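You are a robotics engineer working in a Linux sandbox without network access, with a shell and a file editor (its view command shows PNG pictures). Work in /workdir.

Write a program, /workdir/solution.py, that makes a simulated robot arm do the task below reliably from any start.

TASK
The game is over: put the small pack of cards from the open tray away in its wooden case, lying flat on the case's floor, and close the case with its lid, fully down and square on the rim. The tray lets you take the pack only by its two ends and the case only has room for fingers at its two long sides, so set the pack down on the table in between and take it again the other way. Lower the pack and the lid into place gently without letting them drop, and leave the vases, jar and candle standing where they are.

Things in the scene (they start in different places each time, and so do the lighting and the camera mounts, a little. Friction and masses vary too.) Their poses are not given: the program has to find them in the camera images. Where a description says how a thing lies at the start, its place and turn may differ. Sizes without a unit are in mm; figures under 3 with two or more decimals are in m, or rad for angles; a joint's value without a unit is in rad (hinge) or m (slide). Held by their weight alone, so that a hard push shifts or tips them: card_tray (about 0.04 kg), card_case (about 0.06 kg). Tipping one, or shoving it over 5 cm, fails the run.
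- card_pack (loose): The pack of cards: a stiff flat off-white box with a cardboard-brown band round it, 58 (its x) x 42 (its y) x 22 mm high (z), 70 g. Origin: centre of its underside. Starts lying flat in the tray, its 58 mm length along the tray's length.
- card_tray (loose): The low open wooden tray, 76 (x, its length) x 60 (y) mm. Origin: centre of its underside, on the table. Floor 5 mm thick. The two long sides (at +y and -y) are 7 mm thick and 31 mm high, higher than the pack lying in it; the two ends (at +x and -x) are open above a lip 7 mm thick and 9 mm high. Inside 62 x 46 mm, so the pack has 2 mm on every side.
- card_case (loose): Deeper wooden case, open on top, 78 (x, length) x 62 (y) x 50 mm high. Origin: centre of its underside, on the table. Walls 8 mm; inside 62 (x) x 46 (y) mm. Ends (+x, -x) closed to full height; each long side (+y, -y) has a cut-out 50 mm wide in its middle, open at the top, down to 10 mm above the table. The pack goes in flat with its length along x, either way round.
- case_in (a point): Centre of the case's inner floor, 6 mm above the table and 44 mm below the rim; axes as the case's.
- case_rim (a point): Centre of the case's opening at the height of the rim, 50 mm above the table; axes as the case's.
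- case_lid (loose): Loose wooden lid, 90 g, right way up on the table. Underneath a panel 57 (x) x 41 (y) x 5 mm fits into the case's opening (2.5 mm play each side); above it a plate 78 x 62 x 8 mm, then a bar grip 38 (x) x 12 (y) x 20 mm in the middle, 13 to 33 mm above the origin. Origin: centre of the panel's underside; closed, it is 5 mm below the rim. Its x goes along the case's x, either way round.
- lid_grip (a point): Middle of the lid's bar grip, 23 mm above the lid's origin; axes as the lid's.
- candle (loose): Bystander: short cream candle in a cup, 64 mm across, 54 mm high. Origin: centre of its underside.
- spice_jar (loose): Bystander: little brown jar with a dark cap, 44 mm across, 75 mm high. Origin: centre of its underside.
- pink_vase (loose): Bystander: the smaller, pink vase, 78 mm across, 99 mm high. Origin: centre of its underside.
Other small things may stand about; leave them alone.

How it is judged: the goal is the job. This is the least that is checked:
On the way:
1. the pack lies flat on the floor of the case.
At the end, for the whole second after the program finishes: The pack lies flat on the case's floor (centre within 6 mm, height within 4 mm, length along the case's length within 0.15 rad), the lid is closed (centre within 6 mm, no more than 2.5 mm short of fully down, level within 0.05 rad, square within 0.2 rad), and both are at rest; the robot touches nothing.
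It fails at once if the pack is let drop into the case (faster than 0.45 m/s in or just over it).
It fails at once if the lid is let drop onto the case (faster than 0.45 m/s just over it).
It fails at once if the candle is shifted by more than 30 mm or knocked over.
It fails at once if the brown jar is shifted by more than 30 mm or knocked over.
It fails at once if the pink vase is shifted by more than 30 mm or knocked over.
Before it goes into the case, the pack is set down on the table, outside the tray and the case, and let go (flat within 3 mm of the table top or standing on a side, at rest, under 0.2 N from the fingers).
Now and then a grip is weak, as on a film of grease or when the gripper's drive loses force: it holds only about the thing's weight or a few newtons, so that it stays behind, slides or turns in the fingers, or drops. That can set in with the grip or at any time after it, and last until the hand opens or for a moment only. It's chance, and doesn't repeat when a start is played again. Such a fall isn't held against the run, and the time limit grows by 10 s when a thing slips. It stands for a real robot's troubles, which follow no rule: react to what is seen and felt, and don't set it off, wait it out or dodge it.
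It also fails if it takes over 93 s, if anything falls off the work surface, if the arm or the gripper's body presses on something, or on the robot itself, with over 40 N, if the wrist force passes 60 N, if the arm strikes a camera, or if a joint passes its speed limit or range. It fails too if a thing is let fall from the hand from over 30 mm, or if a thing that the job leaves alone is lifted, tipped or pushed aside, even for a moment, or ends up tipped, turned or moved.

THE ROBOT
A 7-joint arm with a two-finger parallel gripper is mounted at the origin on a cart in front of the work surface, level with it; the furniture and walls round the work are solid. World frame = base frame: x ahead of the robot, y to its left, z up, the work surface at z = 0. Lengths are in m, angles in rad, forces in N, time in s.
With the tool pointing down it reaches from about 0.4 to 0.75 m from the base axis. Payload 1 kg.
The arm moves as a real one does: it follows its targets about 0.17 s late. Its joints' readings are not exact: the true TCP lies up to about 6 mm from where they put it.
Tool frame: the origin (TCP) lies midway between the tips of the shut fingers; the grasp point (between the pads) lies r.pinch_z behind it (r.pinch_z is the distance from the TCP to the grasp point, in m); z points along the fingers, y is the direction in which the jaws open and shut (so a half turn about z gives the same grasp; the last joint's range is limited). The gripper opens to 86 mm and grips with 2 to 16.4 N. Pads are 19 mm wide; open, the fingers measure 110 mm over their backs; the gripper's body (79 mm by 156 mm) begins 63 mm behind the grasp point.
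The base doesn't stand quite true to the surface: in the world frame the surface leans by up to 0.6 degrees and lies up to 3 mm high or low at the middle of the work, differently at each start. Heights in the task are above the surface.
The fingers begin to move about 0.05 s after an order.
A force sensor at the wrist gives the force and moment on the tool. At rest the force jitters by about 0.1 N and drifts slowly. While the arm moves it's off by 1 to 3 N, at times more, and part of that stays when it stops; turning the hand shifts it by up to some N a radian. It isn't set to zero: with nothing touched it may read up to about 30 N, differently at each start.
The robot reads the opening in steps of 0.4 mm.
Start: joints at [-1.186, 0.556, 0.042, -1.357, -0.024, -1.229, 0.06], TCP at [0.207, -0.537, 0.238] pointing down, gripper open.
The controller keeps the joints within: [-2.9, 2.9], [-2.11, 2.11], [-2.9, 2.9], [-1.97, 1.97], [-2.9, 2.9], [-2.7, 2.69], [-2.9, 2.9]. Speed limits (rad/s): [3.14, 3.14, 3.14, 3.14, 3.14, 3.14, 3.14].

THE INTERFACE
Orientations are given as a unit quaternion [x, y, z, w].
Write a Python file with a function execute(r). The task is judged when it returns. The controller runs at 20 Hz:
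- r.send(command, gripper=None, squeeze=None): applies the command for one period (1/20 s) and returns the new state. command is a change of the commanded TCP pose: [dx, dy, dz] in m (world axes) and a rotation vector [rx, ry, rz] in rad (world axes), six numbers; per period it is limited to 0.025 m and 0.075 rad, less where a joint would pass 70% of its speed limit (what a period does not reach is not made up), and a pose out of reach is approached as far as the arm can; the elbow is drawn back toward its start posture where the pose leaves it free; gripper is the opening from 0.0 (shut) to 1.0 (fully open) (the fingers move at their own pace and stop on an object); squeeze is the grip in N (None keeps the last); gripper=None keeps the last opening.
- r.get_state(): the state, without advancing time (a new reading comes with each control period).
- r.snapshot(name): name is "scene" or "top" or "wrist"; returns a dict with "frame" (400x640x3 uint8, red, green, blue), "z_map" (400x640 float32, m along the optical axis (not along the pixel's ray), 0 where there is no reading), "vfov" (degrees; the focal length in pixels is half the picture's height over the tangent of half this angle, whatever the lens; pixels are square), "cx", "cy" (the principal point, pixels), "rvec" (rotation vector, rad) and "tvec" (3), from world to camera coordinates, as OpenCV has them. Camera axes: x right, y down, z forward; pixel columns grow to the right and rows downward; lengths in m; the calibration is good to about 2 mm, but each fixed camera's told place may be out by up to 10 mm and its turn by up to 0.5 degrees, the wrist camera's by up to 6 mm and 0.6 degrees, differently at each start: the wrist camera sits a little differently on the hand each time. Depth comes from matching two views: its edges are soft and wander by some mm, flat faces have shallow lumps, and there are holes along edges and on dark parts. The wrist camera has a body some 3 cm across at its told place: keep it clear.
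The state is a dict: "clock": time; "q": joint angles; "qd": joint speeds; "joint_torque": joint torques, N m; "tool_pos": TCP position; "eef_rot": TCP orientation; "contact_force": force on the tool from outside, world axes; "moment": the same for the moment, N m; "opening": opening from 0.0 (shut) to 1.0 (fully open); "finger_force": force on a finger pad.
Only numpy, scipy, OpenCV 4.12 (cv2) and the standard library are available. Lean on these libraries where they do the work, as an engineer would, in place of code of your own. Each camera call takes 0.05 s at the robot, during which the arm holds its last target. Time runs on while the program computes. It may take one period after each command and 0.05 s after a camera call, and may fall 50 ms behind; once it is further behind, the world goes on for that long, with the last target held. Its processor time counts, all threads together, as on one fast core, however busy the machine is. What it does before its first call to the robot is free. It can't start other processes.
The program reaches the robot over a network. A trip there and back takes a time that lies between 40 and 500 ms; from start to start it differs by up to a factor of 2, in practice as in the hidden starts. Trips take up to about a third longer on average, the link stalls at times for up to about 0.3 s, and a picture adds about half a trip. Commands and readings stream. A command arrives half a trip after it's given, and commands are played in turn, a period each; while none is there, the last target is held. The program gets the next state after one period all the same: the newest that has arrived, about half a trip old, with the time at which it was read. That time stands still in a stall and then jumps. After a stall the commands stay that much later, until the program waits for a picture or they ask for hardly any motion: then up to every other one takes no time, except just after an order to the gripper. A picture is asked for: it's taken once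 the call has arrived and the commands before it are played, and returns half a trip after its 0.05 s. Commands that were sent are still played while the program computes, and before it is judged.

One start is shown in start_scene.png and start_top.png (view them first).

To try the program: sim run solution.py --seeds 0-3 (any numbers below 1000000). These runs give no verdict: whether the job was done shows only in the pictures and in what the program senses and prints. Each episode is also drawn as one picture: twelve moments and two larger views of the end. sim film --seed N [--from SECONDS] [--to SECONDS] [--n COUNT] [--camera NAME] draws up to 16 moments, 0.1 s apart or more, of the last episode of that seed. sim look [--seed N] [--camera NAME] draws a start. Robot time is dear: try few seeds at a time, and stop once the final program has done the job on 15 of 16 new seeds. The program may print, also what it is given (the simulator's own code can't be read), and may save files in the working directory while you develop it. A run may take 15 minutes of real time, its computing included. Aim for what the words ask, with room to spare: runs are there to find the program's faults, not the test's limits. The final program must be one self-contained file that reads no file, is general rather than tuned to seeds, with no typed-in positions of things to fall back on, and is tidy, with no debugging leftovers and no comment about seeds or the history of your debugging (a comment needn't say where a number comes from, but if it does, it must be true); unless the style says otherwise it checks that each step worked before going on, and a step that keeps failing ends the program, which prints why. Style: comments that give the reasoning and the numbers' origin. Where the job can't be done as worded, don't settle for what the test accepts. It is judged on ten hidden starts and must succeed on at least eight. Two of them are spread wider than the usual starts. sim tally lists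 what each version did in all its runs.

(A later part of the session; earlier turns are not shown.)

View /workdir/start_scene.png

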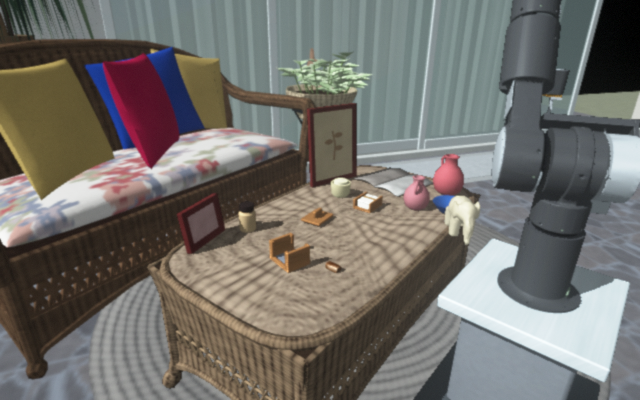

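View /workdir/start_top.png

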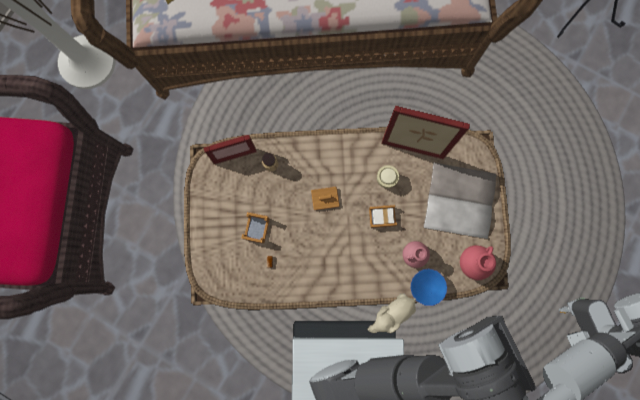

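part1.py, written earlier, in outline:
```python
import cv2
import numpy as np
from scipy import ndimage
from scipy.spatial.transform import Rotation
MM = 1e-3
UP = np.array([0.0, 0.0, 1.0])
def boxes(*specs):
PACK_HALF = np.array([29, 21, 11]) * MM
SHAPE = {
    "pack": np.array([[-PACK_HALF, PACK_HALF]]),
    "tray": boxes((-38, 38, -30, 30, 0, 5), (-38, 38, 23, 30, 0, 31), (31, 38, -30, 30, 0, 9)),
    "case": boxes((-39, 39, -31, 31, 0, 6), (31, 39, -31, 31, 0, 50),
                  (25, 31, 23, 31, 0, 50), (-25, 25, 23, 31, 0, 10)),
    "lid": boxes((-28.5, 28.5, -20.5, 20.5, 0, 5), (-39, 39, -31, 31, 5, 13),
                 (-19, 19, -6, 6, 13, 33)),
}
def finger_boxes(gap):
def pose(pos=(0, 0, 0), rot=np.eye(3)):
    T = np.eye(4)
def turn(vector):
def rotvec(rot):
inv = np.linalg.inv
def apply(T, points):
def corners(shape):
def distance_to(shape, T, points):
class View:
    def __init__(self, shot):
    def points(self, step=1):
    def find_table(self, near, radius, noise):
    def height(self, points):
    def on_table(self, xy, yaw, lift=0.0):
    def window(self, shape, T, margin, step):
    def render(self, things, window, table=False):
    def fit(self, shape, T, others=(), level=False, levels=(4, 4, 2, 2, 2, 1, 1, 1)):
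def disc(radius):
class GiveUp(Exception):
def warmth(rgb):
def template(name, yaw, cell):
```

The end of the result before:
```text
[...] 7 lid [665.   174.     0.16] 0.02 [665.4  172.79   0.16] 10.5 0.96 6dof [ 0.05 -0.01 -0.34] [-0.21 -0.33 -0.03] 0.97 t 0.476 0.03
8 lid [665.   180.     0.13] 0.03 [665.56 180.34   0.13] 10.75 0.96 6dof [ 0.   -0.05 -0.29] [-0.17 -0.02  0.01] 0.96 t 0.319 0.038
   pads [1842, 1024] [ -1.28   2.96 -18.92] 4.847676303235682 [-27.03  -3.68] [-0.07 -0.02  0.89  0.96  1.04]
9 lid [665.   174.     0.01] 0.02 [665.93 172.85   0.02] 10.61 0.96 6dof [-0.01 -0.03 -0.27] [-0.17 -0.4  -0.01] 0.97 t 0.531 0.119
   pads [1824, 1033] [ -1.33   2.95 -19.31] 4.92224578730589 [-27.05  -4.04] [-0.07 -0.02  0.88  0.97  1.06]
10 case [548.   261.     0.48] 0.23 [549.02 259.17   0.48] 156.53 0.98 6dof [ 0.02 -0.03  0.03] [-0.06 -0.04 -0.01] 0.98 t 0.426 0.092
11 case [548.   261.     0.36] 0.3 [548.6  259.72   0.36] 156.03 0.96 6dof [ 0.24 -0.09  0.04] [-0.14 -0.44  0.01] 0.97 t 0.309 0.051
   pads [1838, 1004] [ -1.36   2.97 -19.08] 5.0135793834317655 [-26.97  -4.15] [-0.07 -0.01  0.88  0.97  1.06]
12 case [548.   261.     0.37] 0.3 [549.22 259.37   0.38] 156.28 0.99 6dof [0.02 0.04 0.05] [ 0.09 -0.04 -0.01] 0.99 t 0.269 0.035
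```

```bash
cd /workdir; cat part1.py > probe.py; cat >> probe.py <<'E'
import pickle,time
R=Rotation
def down(yaw): return R.from_euler('z',yaw)*R.from_euler('x',np.pi)
def execute(r):
    log=[];out={'log':log,'views':[]}
    cv2.setNumThreads(1)
    s=r.get_state()
    for k in range(10): log.append((s['tool_pos'],r.send(np.zeros(6))))
    top=r.snapshot('top'); out['top']=top
    c0=r.send(np.zeros(6))['clock'];t=time.process_time()
    v=View(top); v.find_table(np.array([.55,0]),.3,.003)
    F=search(v,['tray','case','lid'],np.array([.56,0]),np.array([.33,.55]),.003,1)
    print('cpu',time.process_time()-t,'clock',r.send(np.zeros(6))['clock']-c0)
    cur=[np.array([0.207, -0.537, 0.238]),R.from_quat(s['eef_rot'])]
    def go(p,yaw,g=None,v=.3,hold=14):
        p=np.array(p); d=p-cur[0]; w=(down(yaw)*cur[1].inv()).as_rotvec()
        n=int(max(np.linalg.norm(d)/v,np.linalg.norm(w)/1.4,.4)*1.5*20)
        t=np.linspace(0,1,n+1); e=np.diff(3*t**2-2*t**3)
        for k in e: cur[0]=cur[0]+d*k; log.append((cur[0]+0,r.send(np.r_[d*k,w*k],gripper=g)))
        cur[1]=down(yaw)
        for k in range(hold): log.append((cur[0]+0,r.send(np.zeros(6))))
    def snap(): out['views'].append((r.snapshot('wrist'),r.get_state()))
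    go([.40,-.38,.27],-.8,hold=0,v=.4)
    go([.49,.06,.1],0,hold=50,v=.4); snap()
    go([.49,.06,.1],1.5,hold=70); snap()
    go([.49,.06,.06],1.5,0.,hold=20); snap()
    go([.49,.06,.012],1.5,v=.04,hold=15)
    f0=r.get_state()['contact_force'][2]
    for k in range(140):
        cur[0]=cur[0]-[0,0,.0002]; s=r.send([0,0,-.0002,0,0,0]); log.append((cur[0]+0,s))
        if s['contact_force'][2]-f0>5: break
    for k in range(25): log.append((cur[0]+0,r.send(np.zeros(6))))
    go([.49,.06,.06],1.5,1.,hold=20)
    pickle.dump(out,open('d/q_%d.pkl'%int(abs(top['tvec'][0])*1e4),'wb'))
E
sim run probe.py --seeds 1-2; cat > a3.py <<'E'
import pickle,glob
from part1 import *
np.set_printoptions(precision=2,suppress=True,linewidth=170)
for fn in glob.glob('d/q_*'):
  o=pickle.load(open(fn,'rb'))
  for sn,s in o['views']:
    v=View(sn);M=pose([.0726,.0178,-.1441],turn([-.2186,-.2184,1.5606])); tool=v.camera@inv(M)
    p,c=v.points();L=apply(inv(tool),p); k=(L[:,2]<.01)&(L[:,2]>-.04)&(warmth(c)>.5)
    v.find_table(np.array([.49,.06]),.09,.0007); print('plane',v.table[:3,3]*1e3,np.percentile(L[k][:,2],[3,97])*1e3,(tool[:3,3]-s['tool_pos'])*1e3)
  for i,(c,s) in enumerate(o['log']):
    if (i<12 or i>70) and i%(4 if fn==glob.glob('d/q_*')[0] else 8)==0: print(i,round(s['clock'],2),c*1e3,(s['tool_pos']-c)*1e3,'z',round(s['tool_pos'][2]*1e3,2),s['contact_force'],round(s['q'][2],3),round(s['opening'],2),round(s['finger_force'],1))
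E
python3 a3.py
```

```text
seed 1: ran (24.67 s, 0.93 s of it while the program computed)
  peaks (forces smoothed over 0.04 s; joint_speed as a share of its limit): {'wrist_N': 13.7, 'joint_speed': 0.39}
  printed:
    cpu 5.5697233289999994 clock 0.7500000000000001
seed 2: ran (24.97 s, 0.86 s of it while the program computed)
  peaks (forces smoothed over 0.04 s; joint_speed as a share of its limit): {'wrist_N': 28.08, 'joint_speed': 0.39}
  printed:
    cpu 4.79189864 clock 0.6083000000000001
seed 1 drawn, picture: /workdir/pics/film_5_1.png
seed 2 drawn, picture: /workdir/pics/film_5_2.png
2 run
plane [490.    60.    -1.24] [-27.01  -3.84] [ 0.12 -0.03  0.03]
plane [490.   60.   -1.3] [-27.15  -3.79] [-0.    0.08  0.01]
plane [490.   60.   -1.3] [-27.43  -5.13] [-0.54 -0.   -0.17]
0 0.0 [ 206.6  -532.77  235.45] [0. 0. 0.] z 235.45 [ -0.47  -4.4  -17.33] 0.044 1.0 0.0
4 0.19 [ 206.6  -532.77  235.45] [0.08 0.04 0.03] z 235.48 [ -0.27  -4.42 -17.43] 0.044 1.0 0.0
8 0.39 [ 206.6  -532.77  235.45] [0.14 0.09 0.02] z 235.47 [ -0.27  -4.54 -17.47] 0.044 1.0 0.0
72 4.8 [490.  60. 100.] [-0.23 -0.74  1.77] z 101.77 [ -0.19  -4.17 -17.48] 0.184 1.0 0.0
76 5.01 [490.  60. 100.] [-0.18 -0.02  0.82] z 100.82 [ -0.23  -4.42 -17.47] 0.165 1.0 0.0
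80 5.2 [490.  60. 100.] [-0.17  0.33  0.55] z 100.55 [ -0.26  -4.08 -17.46] 0.15 1.0 0.0
84 5.4 [490.  60. 100.] [-0.08  0.5   0.49] z 100.49 [ -0.43  -4.17 -17.16] 0.135 1.0 0.0
88 5.59 [490.  60. 100.] [0.   0.57 0.46] z 100.46 [ -0.5   -4.13 -17.23] 0.121 1.0 0.0
92 5.78 [490.  60. 100.] [0.15 0.6  0.47] z 100.47 [ -0.47  -4.12 -16.95] 0.109 1.0 0.0
96 5.99 [490.  60. 100.] [-0.01  0.55  0.48] z 100.48 [ -0.51  -4.22 -17.04] 0.096 1.0 0.0
100 6.21 [490.  60. 100.] [-0.14  0.53  0.47] z 100.47 [ -0.41  -4.19 -17.08] 0.084 1.0 0.0
104 6.4 [490.  60. 100.] [-0.19  0.52  0.47] z 100.47 [ -0.52  -4.33 -17.11] 0.074 1.0 0.0
108 6.6 [490.  60. 100.] [-0.25  0.5   0.47] z 100.47 [ -0.54  -4.36 -17.2 ] 0.065 1.0 0.0
112 6.8 [490.  60. 100.] [-0.23  0.5   0.48] z 100.48 [ -0.32  -4.24 -17.22] 0.056 1.0 0.0
116 7.27 [490.  60. 100.] [-0.23  0.5   0.47] z 100.47 [ -0.42  -4.21 -17.06] 0.042 1.0 0.0
120 7.47 [490.  60. 100.] [-0.22  0.45  0.5 ] z 100.5 [ -0.37  -4.21 -17.23] 0.041 1.0 0.0
124 7.67 [490.  60. 100.] [1.38 0.51 0.02] z 100.02 [  0.    -4.17 -17.24] 0.055 1.0 0.0
128 7.87 [490.  60. 100.] [ 0.31  0.57 -1.92] z 98.08 [ -1.48  -4.4  -17.22] 0.092 1.0 0.0
132 8.07 [490.  60. 100.] [ 0.37  0.5  -1.95] z 98.05 [ -1.19  -3.56 -16.34] 0.144 1.0 0.0
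136 8.26 [490.  60. 100.] [ 0.44  0.37 -1.94] z 98.06 [ -0.58  -3.8  -17.72] 0.195 1.0 0.0
140 8.46 [490.  60. 100.] [ 0.89  0.4  -1.95] z 98.05 [  0.49  -4.53 -17.48] 0.243 1.0 0.0
144 8.66 [490.  60. 100.] [ 1.38  0.5  -1.9 ] z 98.1 [ -0.28  -3.92 -17.69] 0.276 1.0 0.0
148 8.87 [490.  60. 100.] [ 1.32  0.41 -1.91] z 98.09 [ -0.75  -4.1  -16.9 ] 0.288 1.0 0.0
152 9.07 [490.  60. 100.] [ 0.2   0.83 -1.99] z 98.01 [ -0.76  -4.26 -17.37] 0.282 1.0 0.0
156 9.27 [490.  60. 100.] [-2.25 -0.13 -1.37] z 98.63 [ -0.95  -4.32 -17.69] 0.26 1.0 0.0
160 9.46 [490.  60. 100.] [-0.64  0.31  0.52] z 100.52 [ -0.71  -4.13 -17.1 ] 0.239 1.0 0.0
164 9.62 [490.  60. 100.] [0.1  0.49 1.85] z 101.85 [ -1.09  -4.28 -17.47] 0.222 1.0 0.0
168 9.86 [490.  60. 100.] [0.6  0.66 2.65] z 102.65 [ -0.69  -4.02 -17.46] 0.202 1.0 0.0
172 10.07 [490.  60. 100.] [-0.05  0.49  1.06] z 101.06 [ -0.97  -4.34 -17.25] 0.188 1.0 0.0
176 10.27 [490.  60. 100.] [-0.25  0.49  0.6 ] z 100.6 [ -0.78  -4.38 -17.57] 0.171 1.0 0.0
180 10.47 [490.  60. 100.] [-0.25  0.55  0.48] z 100.48 [ -0.85  -4.3  -17.49] 0.155 1.0 0.0
184 10.66 [490.  60. 100.] [-0.25  0.53  0.46] z 100.46 [ -0.74  -4.13 -17.57] 0.141 1.0 0.0
188 10.86 [490.  60. 100.] [-0.24  0.53  0.47] z 100.47 [ -0.86  -4.18 -17.43] 0.127 1.0 0.0
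192 11.07 [490.  60. 100.] [-0.24  0.49  0.46] z 100.46 [ -0.89  -4.36 -17.5 ] 0.114 1.0 0.0
196 11.27 [490.  60. 100.] [-0.24  0.51  0.46] z 100.46 [ -0.7   -4.41 -17.49] 0.102 1.0 0.0
200 11.46 [490.  60. 100.] [-0.23  0.49  0.47] z 100.47 [ -0.83  -4.27 -17.52] 0.091 1.0 0.0
204 11.66 [490.  60. 100.] [-0.25  0.52  0.48] z 100.48 [ -0.88  -4.31 -17.32] 0.081 1.0 0.0
208 11.86 [490.  60. 100.] [-0.23  0.51  0.48] z 100.48 [ -0.75  -4.37 -17.42] 0.071 1.0 0.0
212 12.07 [490.  60. 100.] [-0.23  0.51  0.48] z 100.48 [ -0.78  -4.41 -17.57] 0.062 1.0 0.0
216 12.62 [490.    60.    99.21] [-0.25  0.53  1.26] z 100.47 [ -0.74  -4.33 -17.45] 0.042 1.0 0.0
220 12.81 [490.    60.    84.95] [-0.27  0.44 15.43] z 100.38 [ -0.79  -4.29 -17.15] 0.041 0.94 0.0
224 13.03 [490.    60.    66.25] [ 2.24  0.86 27.36] z 93.61 [ -1.16  -3.96 -16.58] 0.035 0.51 0.0
228 13.21 [490.  60.  60.] [ 1.29  0.85 17.2 ] z 77.2 [ -0.8   -4.49 -17.84] 0.029 0.12 0.0
232 13.42 [490.  60.  60.] [-0.23  0.59  2.88] z 62.88 [ -1.13  -4.44 -17.57] 0.022 0.0 0.0
236 13.62 [490.  60.  60.] [-0.03  0.52  0.96] z 60.96 [ -0.87  -4.26 -16.99] 0.016 0.0 0.0
240 13.82 [490.  60.  60.] [-0.78  0.41  0.43] z 60.43 [ -0.63  -4.25 -17.25] 0.011 0.0 0.0
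244 14.01 [490.  60.  60.] [-1.51  0.26  0.01] z 60.01 [ -0.85  -4.29 -17.43] 0.007 0.0 0.0
248 14.47 [490.    60.    59.89] [-0.36  0.5   0.38] z 60.27 [ -0.77  -4.11 -17.34] -0.002 0.0 0.0
252 14.68 [490.    60.    57.48] [-0.2   0.48  2.92] z 60.4 [ -0.77  -3.9  -17.38] -0.003 0.0 0.0
256 14.87 [490.   60.   52.5] [-0.78  0.39  6.78] z 59.28 [ -0.7   -4.12 -17.31] -0.006 0.0 0.0
260 15.08 [490.    60.    45.74] [-0.03  0.55  9.64] z 55.38 [ -1.36  -3.84 -17.04] -0.009 0.0 0.0
264 15.28 [490.  60.  38.] [ 1.41  0.8  11.82] z 49.82 [ -1.11  -3.89 -16.84] -0.012 0.0 0.0
268 15.47 [490.    60.    30.06] [ 2.07  0.9  12.99] z 43.04 [ -1.23  -4.4  -16.35] -0.015 0.0 0.0
272 15.68 [490.    60.    22.71] [ 0.55  0.62 12.17] z 34.88 [ -0.48  -3.64 -17.27] -0.017 0.0 0.0
276 15.87 [490.    60.    16.74] [ 0.07  0.53 10.65] z 27.38 [ -1.    -3.71 -16.88] -0.019 0.0 0.0
280 16.07 [490.    60.    12.94] [-0.11  0.53  7.38] z 20.32 [ -1.    -3.95 -17.16] -0.021 0.0 0.0
284 16.27 [490.  60.  12.] [-0.19  0.49  3.36] z 15.36 [ -0.74  -4.49 -17.3 ] -0.023 0.0 0.0
288 16.47 [490.  60.  12.] [-0.28  0.47  0.98] z 12.98 [ -0.71  -4.34 -17.45] -0.024 0.0 0.0
292 16.68 [490.  60.  12.] [-0.58  0.42  0.47] z 12.47 [ -0.87  -4.15 -17.27] -0.027 0.0 0.0
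296 16.79 [490.  60.  12.] [-0.8   0.38  0.36] z 12.36 [ -0.68  -4.26 -17.37] -0.028 0.0 0.0
300 17.07 [490.   60.   11.6] [-1.22  0.3   0.53] z 12.13 [ -0.63  -4.26 -17.35] -0.03 0.0 0.0
304 17.28 [490.   60.   10.8] [-1.45  0.26  1.24] z 12.04 [ -0.82  -4.25 -17.31] -0.031 0.0 0.0
308 17.48 [490.  60.  10.] [-1.65  0.23  1.56] z 11.56 [ -0.84  -4.48 -17.87] -0.033 0.0 0.0
312 17.68 [490.   60.    9.2] [-0.73  0.38  1.87] z 11.07 [ -0.87  -4.23 -17.64] -0.034 0.0 0.0
316 17.88 [490.   60.    8.4] [-0.44  0.46  1.97] z 10.37 [ -0.87  -4.15 -17.37] -0.036 0.0 0.0
320 18.07 [490.   60.    7.6] [-0.29  0.43  2.03] z 9.63 [ -0.74  -4.1  -17.16] -0.037 0.0 0.0
324 18.27 [490.   60.    6.8] [-0.24  0.47  2.05] z 8.85 [ -0.61  -3.88 -17.  ] -0.038 0.0 0.0
328 18.48 [490.  60.   6.] [-0.26  0.46  2.02] z 8.02 [ -0.84  -3.82 -17.18] -0.039 0.0 0.0
332 18.68 [490.   60.    5.2] [-0.23  0.49  2.  ] z 7.2 [ -0.66  -4.06 -17.16] -0.04 0.0 0.0
336 18.88 [490.   60.    4.4] [-0.23  0.49  2.04] z 6.44 [ -0.86  -3.94 -17.3 ] -0.041 0.0 0.0
340 18.97 [490.   60.    3.6] [-0.21  0.5   2.48] z 6.08 [ -0.79  -3.67 -17.26] -0.041 0.0 0.0
344 19.27 [490.   60.    2.8] [-0.24  0.5   2.07] z 4.87 [ -0.92  -4.1  -17.27] -0.042 0.0 0.0
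348 19.48 [490.  60.   2.] [-0.22  0.47  2.21] z 4.21 [ -0.91  -3.84 -17.39] -0.043 0.0 0.0
352 19.68 [490.   60.    1.2] [-0.24  0.47  2.21] z 3.41 [ -0.99  -4.05 -17.23] -0.044 0.0 0.0
356 19.88 [490.   60.    0.4] [-0.24  0.49  2.23] z 2.63 [ -0.97  -3.87 -17.25] -0.044 0.0 0.0
360 20.08 [490.   60.   -0.4] [-0.23  0.47  2.21] z 1.81 [ -0.9   -3.99 -17.38] -0.045 0.0 0.0
364 20.28 [490.   60.   -1.2] [-0.24  0.48  2.2 ] z 1.0 [ -1.    -4.07 -17.67] -0.045 0.0 0.0
368 20.48 [490.  60.  -2.] [-0.22  0.48  2.25] z 0.25 [ -0.79  -4.07 -17.34] -0.046 0.0 0.0
372 20.68 [490.   60.   -2.8] [-0.2   0.5   2.86] z 0.06 [ -2.05  -3.7  -12.17] -0.047 0.0 2.6
376 20.88 [490.   60.   -2.8] [-0.22  0.44  2.82] z 0.02 [-3.34 -3.39 -7.21] -0.047 0.0 5.1
380 21.07 [490.   60.   -2.8] [-0.21  0.45  2.81] z 0.01 [-4.   -3.09 -3.69] -0.048 0.0 6.9
384 21.28 [490.   60.   -2.8] [-0.21  0.47  2.8 ] z -0.0 [-4.39 -3.12 -3.1 ] -0.049 0.0 7.2
388 21.48 [490.   60.   -2.8] [-0.2   0.45  2.8 ] z -0.0 [-4.41 -3.01 -2.98] -0.05 0.0 7.2
392 21.68 [490.   60.   -2.8] [-0.23  0.45  2.81] z 0.01 [-4.32 -3.07 -2.97] -0.05 0.0 7.2
396 21.88 [490.   60.   -2.8] [-0.2   0.48  2.79] z -0.01 [-4.26 -3.16 -2.8 ] -0.05 0.0 7.3
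400 22.08 [490.    60.     7.01] [-0.2   0.45 -7.01] z 0.01 [-4.37 -3.   -2.84] -0.051 0.0 7.3
404 22.27 [490.    60.    36.38] [ -9.77   1.08 -36.12] z 0.25 [-15.67  -1.6    8.27] -0.051 0.24 12.5
408 22.48 [490.    60.    58.76] [ -3.05   0.3  -41.48] z 17.28 [ -2.44  -4.32 -17.39] -0.056 0.66 0.0
412 22.68 [490.  60.  60.] [ -1.36   0.64 -14.14] z 45.86 [ -0.85  -4.41 -17.36] -0.061 0.98 0.0
416 22.88 [490.  60.  60.] [-0.68  0.63 -1.81] z 58.19 [ -1.04  -3.84 -17.3 ] -0.063 1.0 0.0
420 23.07 [490.  60.  60.] [-0.75  0.45 -0.35] z 59.65 [ -0.92  -4.03 -17.33] -0.063 1.0 0.0
424 23.27 [490.  60.  60.] [-0.44  0.45  0.19] z 60.19 [ -1.02  -4.11 -17.26] -0.063 1.0 0.0
428 23.48 [490.  60.  60.] [-0.28  0.41  0.41] z 60.41 [ -1.04  -4.1  -17.17] -0.063 1.0 0.0
plane [490.    60.     1.19] [-28.64  -5.18] [ 0.1  -0.02  0.03]
plane [490.    60.     1.23] [-28.63  -5.29] [0.02 0.09 0.04]
plane [490.    60.     1.29] [-28.96  -6.21] [-0.55 -0.01 -0.16]
0 0.0 [ 206.3  -532.87  235.46] [0. 0. 0.] z 235.46 [  1.81 -11.46  -5.21] 0.043 1.0 0.0
8 0.38 [ 206.3  -532.87  235.46] [0.21 0.09 0.02] z 235.49 [  1.92 -11.27  -5.34] 0.044 1.0 0.0
72 4.88 [490.  60. 100.] [-0.25 -0.73  1.77] z 101.77 [  2.34 -10.65  -5.04] 0.184 1.0 0.0
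80 5.28 [490.  60. 100.] [-0.2   0.34  0.55] z 100.55 [  2.23 -10.32  -5.03] 0.15 1.0 0.0
88 5.68 [490.  60. 100.] [0.01 0.58 0.48] z 100.48 [  2.2  -10.43  -4.95] 0.121 1.0 0.0
96 6.08 [490.  60. 100.] [-0.01  0.57  0.47] z 100.47 [  2.19 -10.53  -4.73] 0.097 1.0 0.0
104 6.49 [490.  60. 100.] [-0.21  0.51  0.45] z 100.45 [  2.03 -10.41  -5.05] 0.074 1.0 0.0
112 6.89 [490.  60. 100.] [-0.22  0.49  0.47] z 100.47 [  2.06 -10.45  -4.88] 0.056 1.0 0.0
120 7.54 [490.  60. 100.] [-0.23  0.46  0.48] z 100.48 [  1.74 -10.42  -4.9 ] 0.041 1.0 0.0
128 7.94 [490.  60. 100.] [ 0.34  0.55 -1.91] z 98.09 [  2.61 -10.59  -4.2 ] 0.092 1.0 0.0
136 8.34 [490.  60. 100.] [ 0.43  0.37 -1.95] z 98.05 [  1.79 -10.54  -5.4 ] 0.198 1.0 0.0
144 8.74 [490.  60. 100.] [ 1.35  0.48 -1.9 ] z 98.1 [  1.59 -10.2   -5.63] 0.278 1.0 0.0
152 9.14 [490.  60. 100.] [ 0.21  0.82 -1.98] z 98.02 [ 1.3  -9.72 -4.86] 0.282 1.0 0.0
160 9.55 [490.  60. 100.] [-0.59  0.32  0.63] z 100.63 [ 1.51 -9.59 -5.14] 0.238 1.0 0.0
168 9.94 [490.  60. 100.] [0.54 0.59 2.57] z 102.57 [ 1.15 -9.84 -5.38] 0.199 1.0 0.0
176 10.34 [490.  60. 100.] [-0.23  0.52  0.59] z 100.59 [ 1.59 -9.98 -5.24] 0.165 1.0 0.0
184 10.74 [490.  60. 100.] [-0.23  0.49  0.49] z 100.49 [ 1.63 -9.96 -5.05] 0.135 1.0 0.0
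192 11.14 [490.  60. 100.] [-0.23  0.51  0.47] z 100.47 [ 1.62 -9.92 -5.13] 0.109 1.0 0.0
200 11.55 [490.  60. 100.] [-0.22  0.51  0.48] z 100.48 [ 1.65 -9.91 -5.11] 0.086 1.0 0.0
208 11.95 [490.  60. 100.] [-0.25  0.52  0.46] z 100.46 [  1.44 -10.06  -5.12] 0.067 1.0 0.0
216 12.62 [490.    60.    99.21] [-0.25  0.5   1.26] z 100.47 [  1.62 -10.01  -4.99] 0.042 1.0 0.0
224 13.03 [490.    60.    66.25] [ 2.57  0.94 26.5 ] z 92.75 [ 0.73 -9.82 -4.34] 0.034 0.51 0.0
232 13.43 [490.  60.  60.] [-0.23  0.55  2.25] z 62.25 [  1.46 -10.1   -5.48] 0.021 0.0 0.0
240 13.82 [490.  60.  60.] [-0.81  0.37  0.39] z 60.39 [ 1.68 -9.71 -5.48] 0.011 0.0 0.0
248 14.48 [490.    60.    59.89] [-0.32  0.48  0.41] z 60.3 [ 0.95 -9.65 -5.44] -0.002 0.0 0.0
256 14.88 [490.   60.   52.5] [-0.85  0.36  6.65] z 59.15 [ 1.41 -9.84 -4.95] -0.006 0.0 0.0
264 15.28 [490.  60.  38.] [ 1.41  0.81 11.81] z 49.81 [ 1.18 -9.51 -5.46] -0.012 0.0 0.0
272 15.68 [490.    60.    22.71] [ 0.5   0.62 11.88] z 34.58 [ 1.05 -9.69 -5.34] -0.017 0.0 0.0
280 16.08 [490.    60.    12.94] [-0.13  0.53  8.62] z 21.56 [  1.09 -10.49  -5.34] -0.02 0.0 0.0
288 16.48 [490.  60.  12.] [-0.26  0.49  1.19] z 13.19 [  1.13 -10.12  -5.13] -0.024 0.0 0.0
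296 16.88 [490.  60.  12.] [-0.86  0.36  0.33] z 12.33 [ 1.16 -9.9  -5.05] -0.028 0.0 0.0
304 17.28 [490.   60.   10.8] [-1.48  0.26  1.21] z 12.01 [ 1.42 -9.84 -4.93] -0.032 0.0 0.0
312 17.68 [490.   60.    9.2] [-0.74  0.4   1.77] z 10.97 [ 1.1  -9.88 -5.14] -0.034 0.0 0.0
320 18.08 [490.   60.    7.6] [-0.29  0.47  1.86] z 9.46 [ 1.39 -9.74 -5.04] -0.037 0.0 0.0
328 18.48 [490.  60.   6.] [-0.23  0.49  1.86] z 7.86 [ 1.12 -9.97 -4.89] -0.039 0.0 0.0
336 18.88 [490.   60.    4.4] [-0.26  0.47  1.85] z 6.25 [  1.39 -10.1   -4.93] -0.041 0.0 0.0
344 19.27 [490.   60.    2.8] [-0.23  0.48  1.91] z 4.71 [  1.59 -10.22  -5.07] -0.042 0.0 0.0
352 19.68 [490.   60.    1.2] [-0.2   0.48  1.89] z 3.09 [  1.07 -10.22  -5.09] -0.044 0.0 0.0
360 20.07 [490.   60.   -0.4] [-0.23  0.47  1.9 ] z 1.5 [  1.07 -10.22  -5.14] -0.045 0.0 0.0
368 20.48 [490.   60.   -1.6] [-0.23  0.46  2.62] z 1.02 [-0.6  -9.41  3.36] -0.047 0.0 4.3
376 20.88 [490.   60.   -1.6] [-0.2   0.46  2.6 ] z 1.0 [-1.69 -9.2   7.92] -0.048 0.0 6.5
384 21.27 [490.   60.   -1.6] [-0.22  0.46  2.58] z 0.98 [-1.73 -9.13  8.16] -0.049 0.0 6.6
392 21.68 [490.    60.    -0.39] [-0.2   0.46  1.36] z 0.98 [-1.84 -9.2   8.11] -0.05 0.0 6.6
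400 22.08 [490.    60.    50.37] [ -3.85   0.64 -44.61] z 5.76 [ 0.42 -9.71 -6.71] -0.051 0.46 0.0
408 22.48 [490.  60.  60.] [ 0.06  0.75 -3.78] z 56.22 [ 1.87 -9.93 -4.54] -0.062 1.0 0.0
416 22.88 [490.  60.  60.] [-0.55  0.46  0.05] z 60.05 [ 1.48 -9.62 -5.02] -0.063 1.0 0.0
```

```bash
cd /workdir; cat > a4.py <<'E'
import pickle,glob,numpy as np
np.set_printoptions(precision=1,suppress=True,linewidth=170)
o=pickle.load(open(glob.glob('d/q_*')[0],'rb'))
for i,(c,s) in enumerate(o['log']):
    if 210<i<330 and i%2==0: print(i,round(s['clock'],2),round(c[2]*1e3,1),(s['tool_pos']-c)*1e3,s['q']*1e3,s['joint_torque'][[1,3]])
E
python3 a4.py
```

```text
212 12.07 100.0 [-0.2  0.5  0.5] [  123.2   562.1    62.2 -1813.4   -36.5  -763.2 -1297.2] [-16.7  10. ]
214 12.17 100.0 [-0.2  0.5  0.5] [  126.2   563.     57.9 -1812.1   -33.3  -763.5 -1300.1] [-16.8  10.1]
216 12.62 99.2 [-0.2  0.5  1.3] [  137.5   566.4    42.1 -1807.2   -21.3  -764.5 -1311.1] [-17.  10.]
218 12.72 93.8 [-0.2  0.5  6.7] [  137.9   566.5    41.3 -1806.9   -20.7  -764.5 -1311.6] [-16.9   9.9]
220 12.81 85.0 [-0.3  0.4 15.4] [  138.4   566.8    40.6 -1806.8   -20.2  -764.4 -1312.2] [-15.5   9.8]
222 12.93 75.0 [-0.1  0.4 23. ] [  140.4   571.7    37.7 -1806.9   -18.3  -759.9 -1313.8] [-14.6   7.5]
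224 13.03 66.2 [ 2.2  0.9 27.4] [  142.6   581.1    34.7 -1806.6   -16.6  -745.9 -1315.6] [-14.2   3.2]
226 13.12 60.8 [ 3.2  1.1 25.7] [  144.9   594.3    31.7 -1809.8   -14.8  -727.7 -1317.4] [-15.2   2.9]
228 13.21 60.0 [ 1.3  0.9 17.2] [  147.1   609.8    28.5 -1817.2   -12.6  -709.  -1319.3] [-17.6   3.7]
230 13.32 60.0 [0.3 0.7 8. ] [  149.6   626.1    24.9 -1823.2   -10.2  -688.6 -1321.7] [-19.7   3.5]
232 13.42 60.0 [-0.2  0.6  2.9] [  151.7   635.4    21.9 -1826.1    -7.7  -677.5 -1323.9] [-20.6   3.5]
234 13.53 60.0 [0.1 0.5 1.3] [  154.    638.7    18.6 -1826.4    -5.2  -672.5 -1326.4] [-18.9   3.4]
236 13.62 60.0 [-0.   0.5  1. ] [  155.7   639.6    16.1 -1826.5    -2.9  -671.2 -1328.5] [-18.4   3.5]
238 13.72 60.0 [-0.3  0.5  0.7] [  157.5   640.4    13.6 -1826.4    -0.4  -670.7 -1330.6] [-18.3   4.1]
240 13.82 60.0 [-0.8  0.4  0.4] [  159.2   641.1    11.1 -1826.4     1.9  -670.7 -1332.8] [-18.3   5.1]
242 13.93 60.0 [-1.2  0.3  0.2] [  161.    641.8     8.6 -1826.4     4.4  -670.7 -1335. ] [-18.3   6.2]
244 14.01 60.0 [-1.5  0.3  0. ] [  162.2   642.3     6.6 -1826.4     6.2  -670.7 -1336.6] [-18.5   7.2]
246 14.12 60.0 [-1.9  0.2 -0.2] [  164.    643.      4.2 -1826.4     8.5  -670.7 -1338.7] [-18.4   8.8]
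248 14.47 59.9 [-0.4  0.5  0.4] [  168.5   644.6    -2.3 -1821.8    14.9  -670.8 -1344.3] [-18.6   9.2]
250 14.58 59.1 [-0.1  0.5  1.3] [  168.9   644.8    -2.9 -1821.2    15.4  -670.7 -1344.7] [-18.5   9.2]
252 14.68 57.5 [-0.2  0.5  2.9] [  169.2   644.9    -3.4 -1820.9    15.9  -671.4 -1345.2] [-18.    9.2]
254 14.78 55.3 [-0.3  0.5  4.8] [  170.    645.8    -4.6 -1820.5    17.1  -671.3 -1346.3] [-17.9   9.2]
256 14.87 52.5 [-0.8  0.4  6.8] [  171.    647.6    -6.  -1820.4    18.5  -671.3 -1347.5] [-17.9   9.1]
258 14.97 49.3 [-0.5  0.4  8.4] [  172.2   651.     -7.7 -1820.3    20.3  -667.5 -1349.2] [-17.9   8.6]
260 15.08 45.7 [-0.   0.6  9.6] [  173.4   655.8    -9.4 -1820.4    22.2  -661.6 -1350.9] [-18.1   7.7]
262 15.18 41.9 [ 0.7  0.7 11.1] [  174.3   660.7   -10.7 -1820.3    23.8  -655.5 -1352.3] [-18.1   6.5]
264 15.28 38.0 [ 1.4  0.8 11.8] [  175.4   667.4   -12.3 -1820.3    25.7  -647.5 -1354.1] [-18.3   4.6]
266 15.37 34.0 [ 2.   0.9 13.1] [  176.1   673.1   -13.4 -1820.3    27.2  -640.7 -1355.5] [-18.4   3. ]
268 15.47 30.1 [ 2.1  0.9 13. ] [  177.    680.8   -14.7 -1821.7    29.1  -631.5 -1357.2] [-18.6   2.7]
270 15.58 26.3 [ 0.9  0.7 12.3] [  177.9   688.7   -16.  -1824.9    31.   -622.6 -1358.9] [-18.8   2.9]
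272 15.68 22.7 [ 0.5  0.6 12.2] [  178.5   695.5   -17.  -1826.6    32.5  -614.6 -1360.3] [-19.    2.8]
274 15.78 19.5 [ 0.2  0.6 11.1] [  179.3   703.6   -18.  -1828.3    34.4  -605.3 -1362. ] [-19.2   2.6]
276 15.87 16.7 [ 0.1  0.5 10.6] [  179.8   709.7   -18.9 -1829.4    35.8  -598.4 -1363.4] [-19.4   2.7]
278 15.96 14.5 [-0.1  0.5  9.6] [  180.4   716.1   -19.7 -1830.3    37.4  -591.4 -1364.8] [-19.8   2.6]
280 16.07 12.9 [-0.1  0.5  7.4] [  181.1   723.5   -20.7 -1831.1    39.3  -583.2 -1366.5] [-19.8   2.6]
282 16.18 12.1 [-0.2  0.5  5.5] [  181.7   729.    -21.6 -1831.6    40.9  -577.4 -1368. ] [-20.2   2.5]
284 16.27 12.0 [-0.2  0.5  3.4] [  182.3   733.5   -22.6 -1831.9    42.5  -572.7 -1369.4] [-20.3   2.4]
286 16.38 12.0 [-0.2  0.5  1.8] [  183.    736.7   -23.5 -1832.     44.   -569.4 -1370.7] [-20.4   2.4]
288 16.47 12.0 [-0.3  0.5  1. ] [  183.6   738.4   -24.4 -1832.     45.3  -567.9 -1371.9] [-20.6   2.6]
290 16.57 12.0 [-0.4  0.4  0.6] [  184.3   739.3   -25.6 -1831.9    46.7  -567.1 -1373.1] [-20.3   3. ]
292 16.68 12.0 [-0.6  0.4  0.5] [  185.    739.7   -26.5 -1832.     47.9  -567.  -1374.3] [-20.2   3.3]
294 16.78 12.0 [-0.8  0.4  0.4] [  185.7   740.1   -27.6 -1831.9    49.3  -567.  -1375.4] [-20.2   3.9]
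296 16.79 12.0 [-0.8  0.4  0.4] [  185.8   740.1   -27.7 -1832.     49.4  -567.  -1375.5] [-20.1   3.9]
298 16.98 12.0 [-1.1  0.3  0.2] [  187.    740.6   -29.5 -1831.9    51.6  -567.  -1377.5] [-20.2   5.1]
300 17.07 11.6 [-1.2  0.3  0.5] [  187.3   740.8   -30.  -1832.     52.3  -567.  -1378.1] [-20.2   5.9]
302 17.18 11.2 [-1.3  0.3  0.9] [  187.8   741.    -30.7 -1832.     53.2  -567.  -1378.8] [-20.1   6.7]
304 17.28 10.8 [-1.5  0.3  1.2] [  188.3   741.1   -31.4 -1832.     54.1  -567.  -1379.6] [-20.    7.7]
306 17.36 10.4 [-1.6  0.2  1.5] [  188.7   741.5   -32.  -1831.9    54.8  -567.  -1380.3] [-20.    8.2]
308 17.48 10.0 [-1.7  0.2  1.6] [  189.3   742.5   -32.8 -1831.4    56.1  -567.1 -1381.3] [-20.2   8.4]
310 17.58 9.6 [-1.   0.3  1.8] [  189.8   743.4   -33.6 -1829.8    57.1  -567.  -1382.3] [-20.    8.3]
312 17.68 9.2 [-0.7  0.4  1.9] [  190.2   744.4   -34.3 -1829.3    58.   -565.9 -1383.2] [-20.3   8.3]
314 17.77 8.8 [-0.5  0.4  2. ] [  190.6   745.2   -34.9 -1828.9    58.9  -565.1 -1384. ] [-20.2   8.4]
316 17.88 8.4 [-0.4  0.5  2. ] [  191.1   746.2   -35.5 -1828.7    59.9  -564.2 -1384.8] [-20.2   8.2]
318 17.97 8.0 [-0.3  0.5  2.1] [  191.5   747.1   -36.1 -1828.4    60.7  -563.4 -1385.5] [-20.3   8.2]
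320 18.07 7.6 [-0.3  0.4  2. ] [  191.8   748.1   -36.8 -1828.2    61.7  -562.5 -1386.3] [-20.3   8.2]
322 18.18 7.2 [-0.3  0.5  2. ] [  192.3   749.1   -37.3 -1828.1    62.6  -561.7 -1387.2] [-20.3   8.2]
324 18.27 6.8 [-0.2  0.5  2. ] [  192.6   749.9   -37.9 -1827.9    63.3  -561.  -1387.8] [-20.3   8.2]
326 18.38 6.4 [-0.2  0.5  2. ] [  193.    750.9   -38.4 -1827.8    64.2  -560.1 -1388.6] [-20.3   8.2]
328 18.48 6.0 [-0.3  0.5  2. ] [  193.3   751.8   -38.9 -1827.7    64.9  -559.4 -1389.2] [-20.3   8.2]
```

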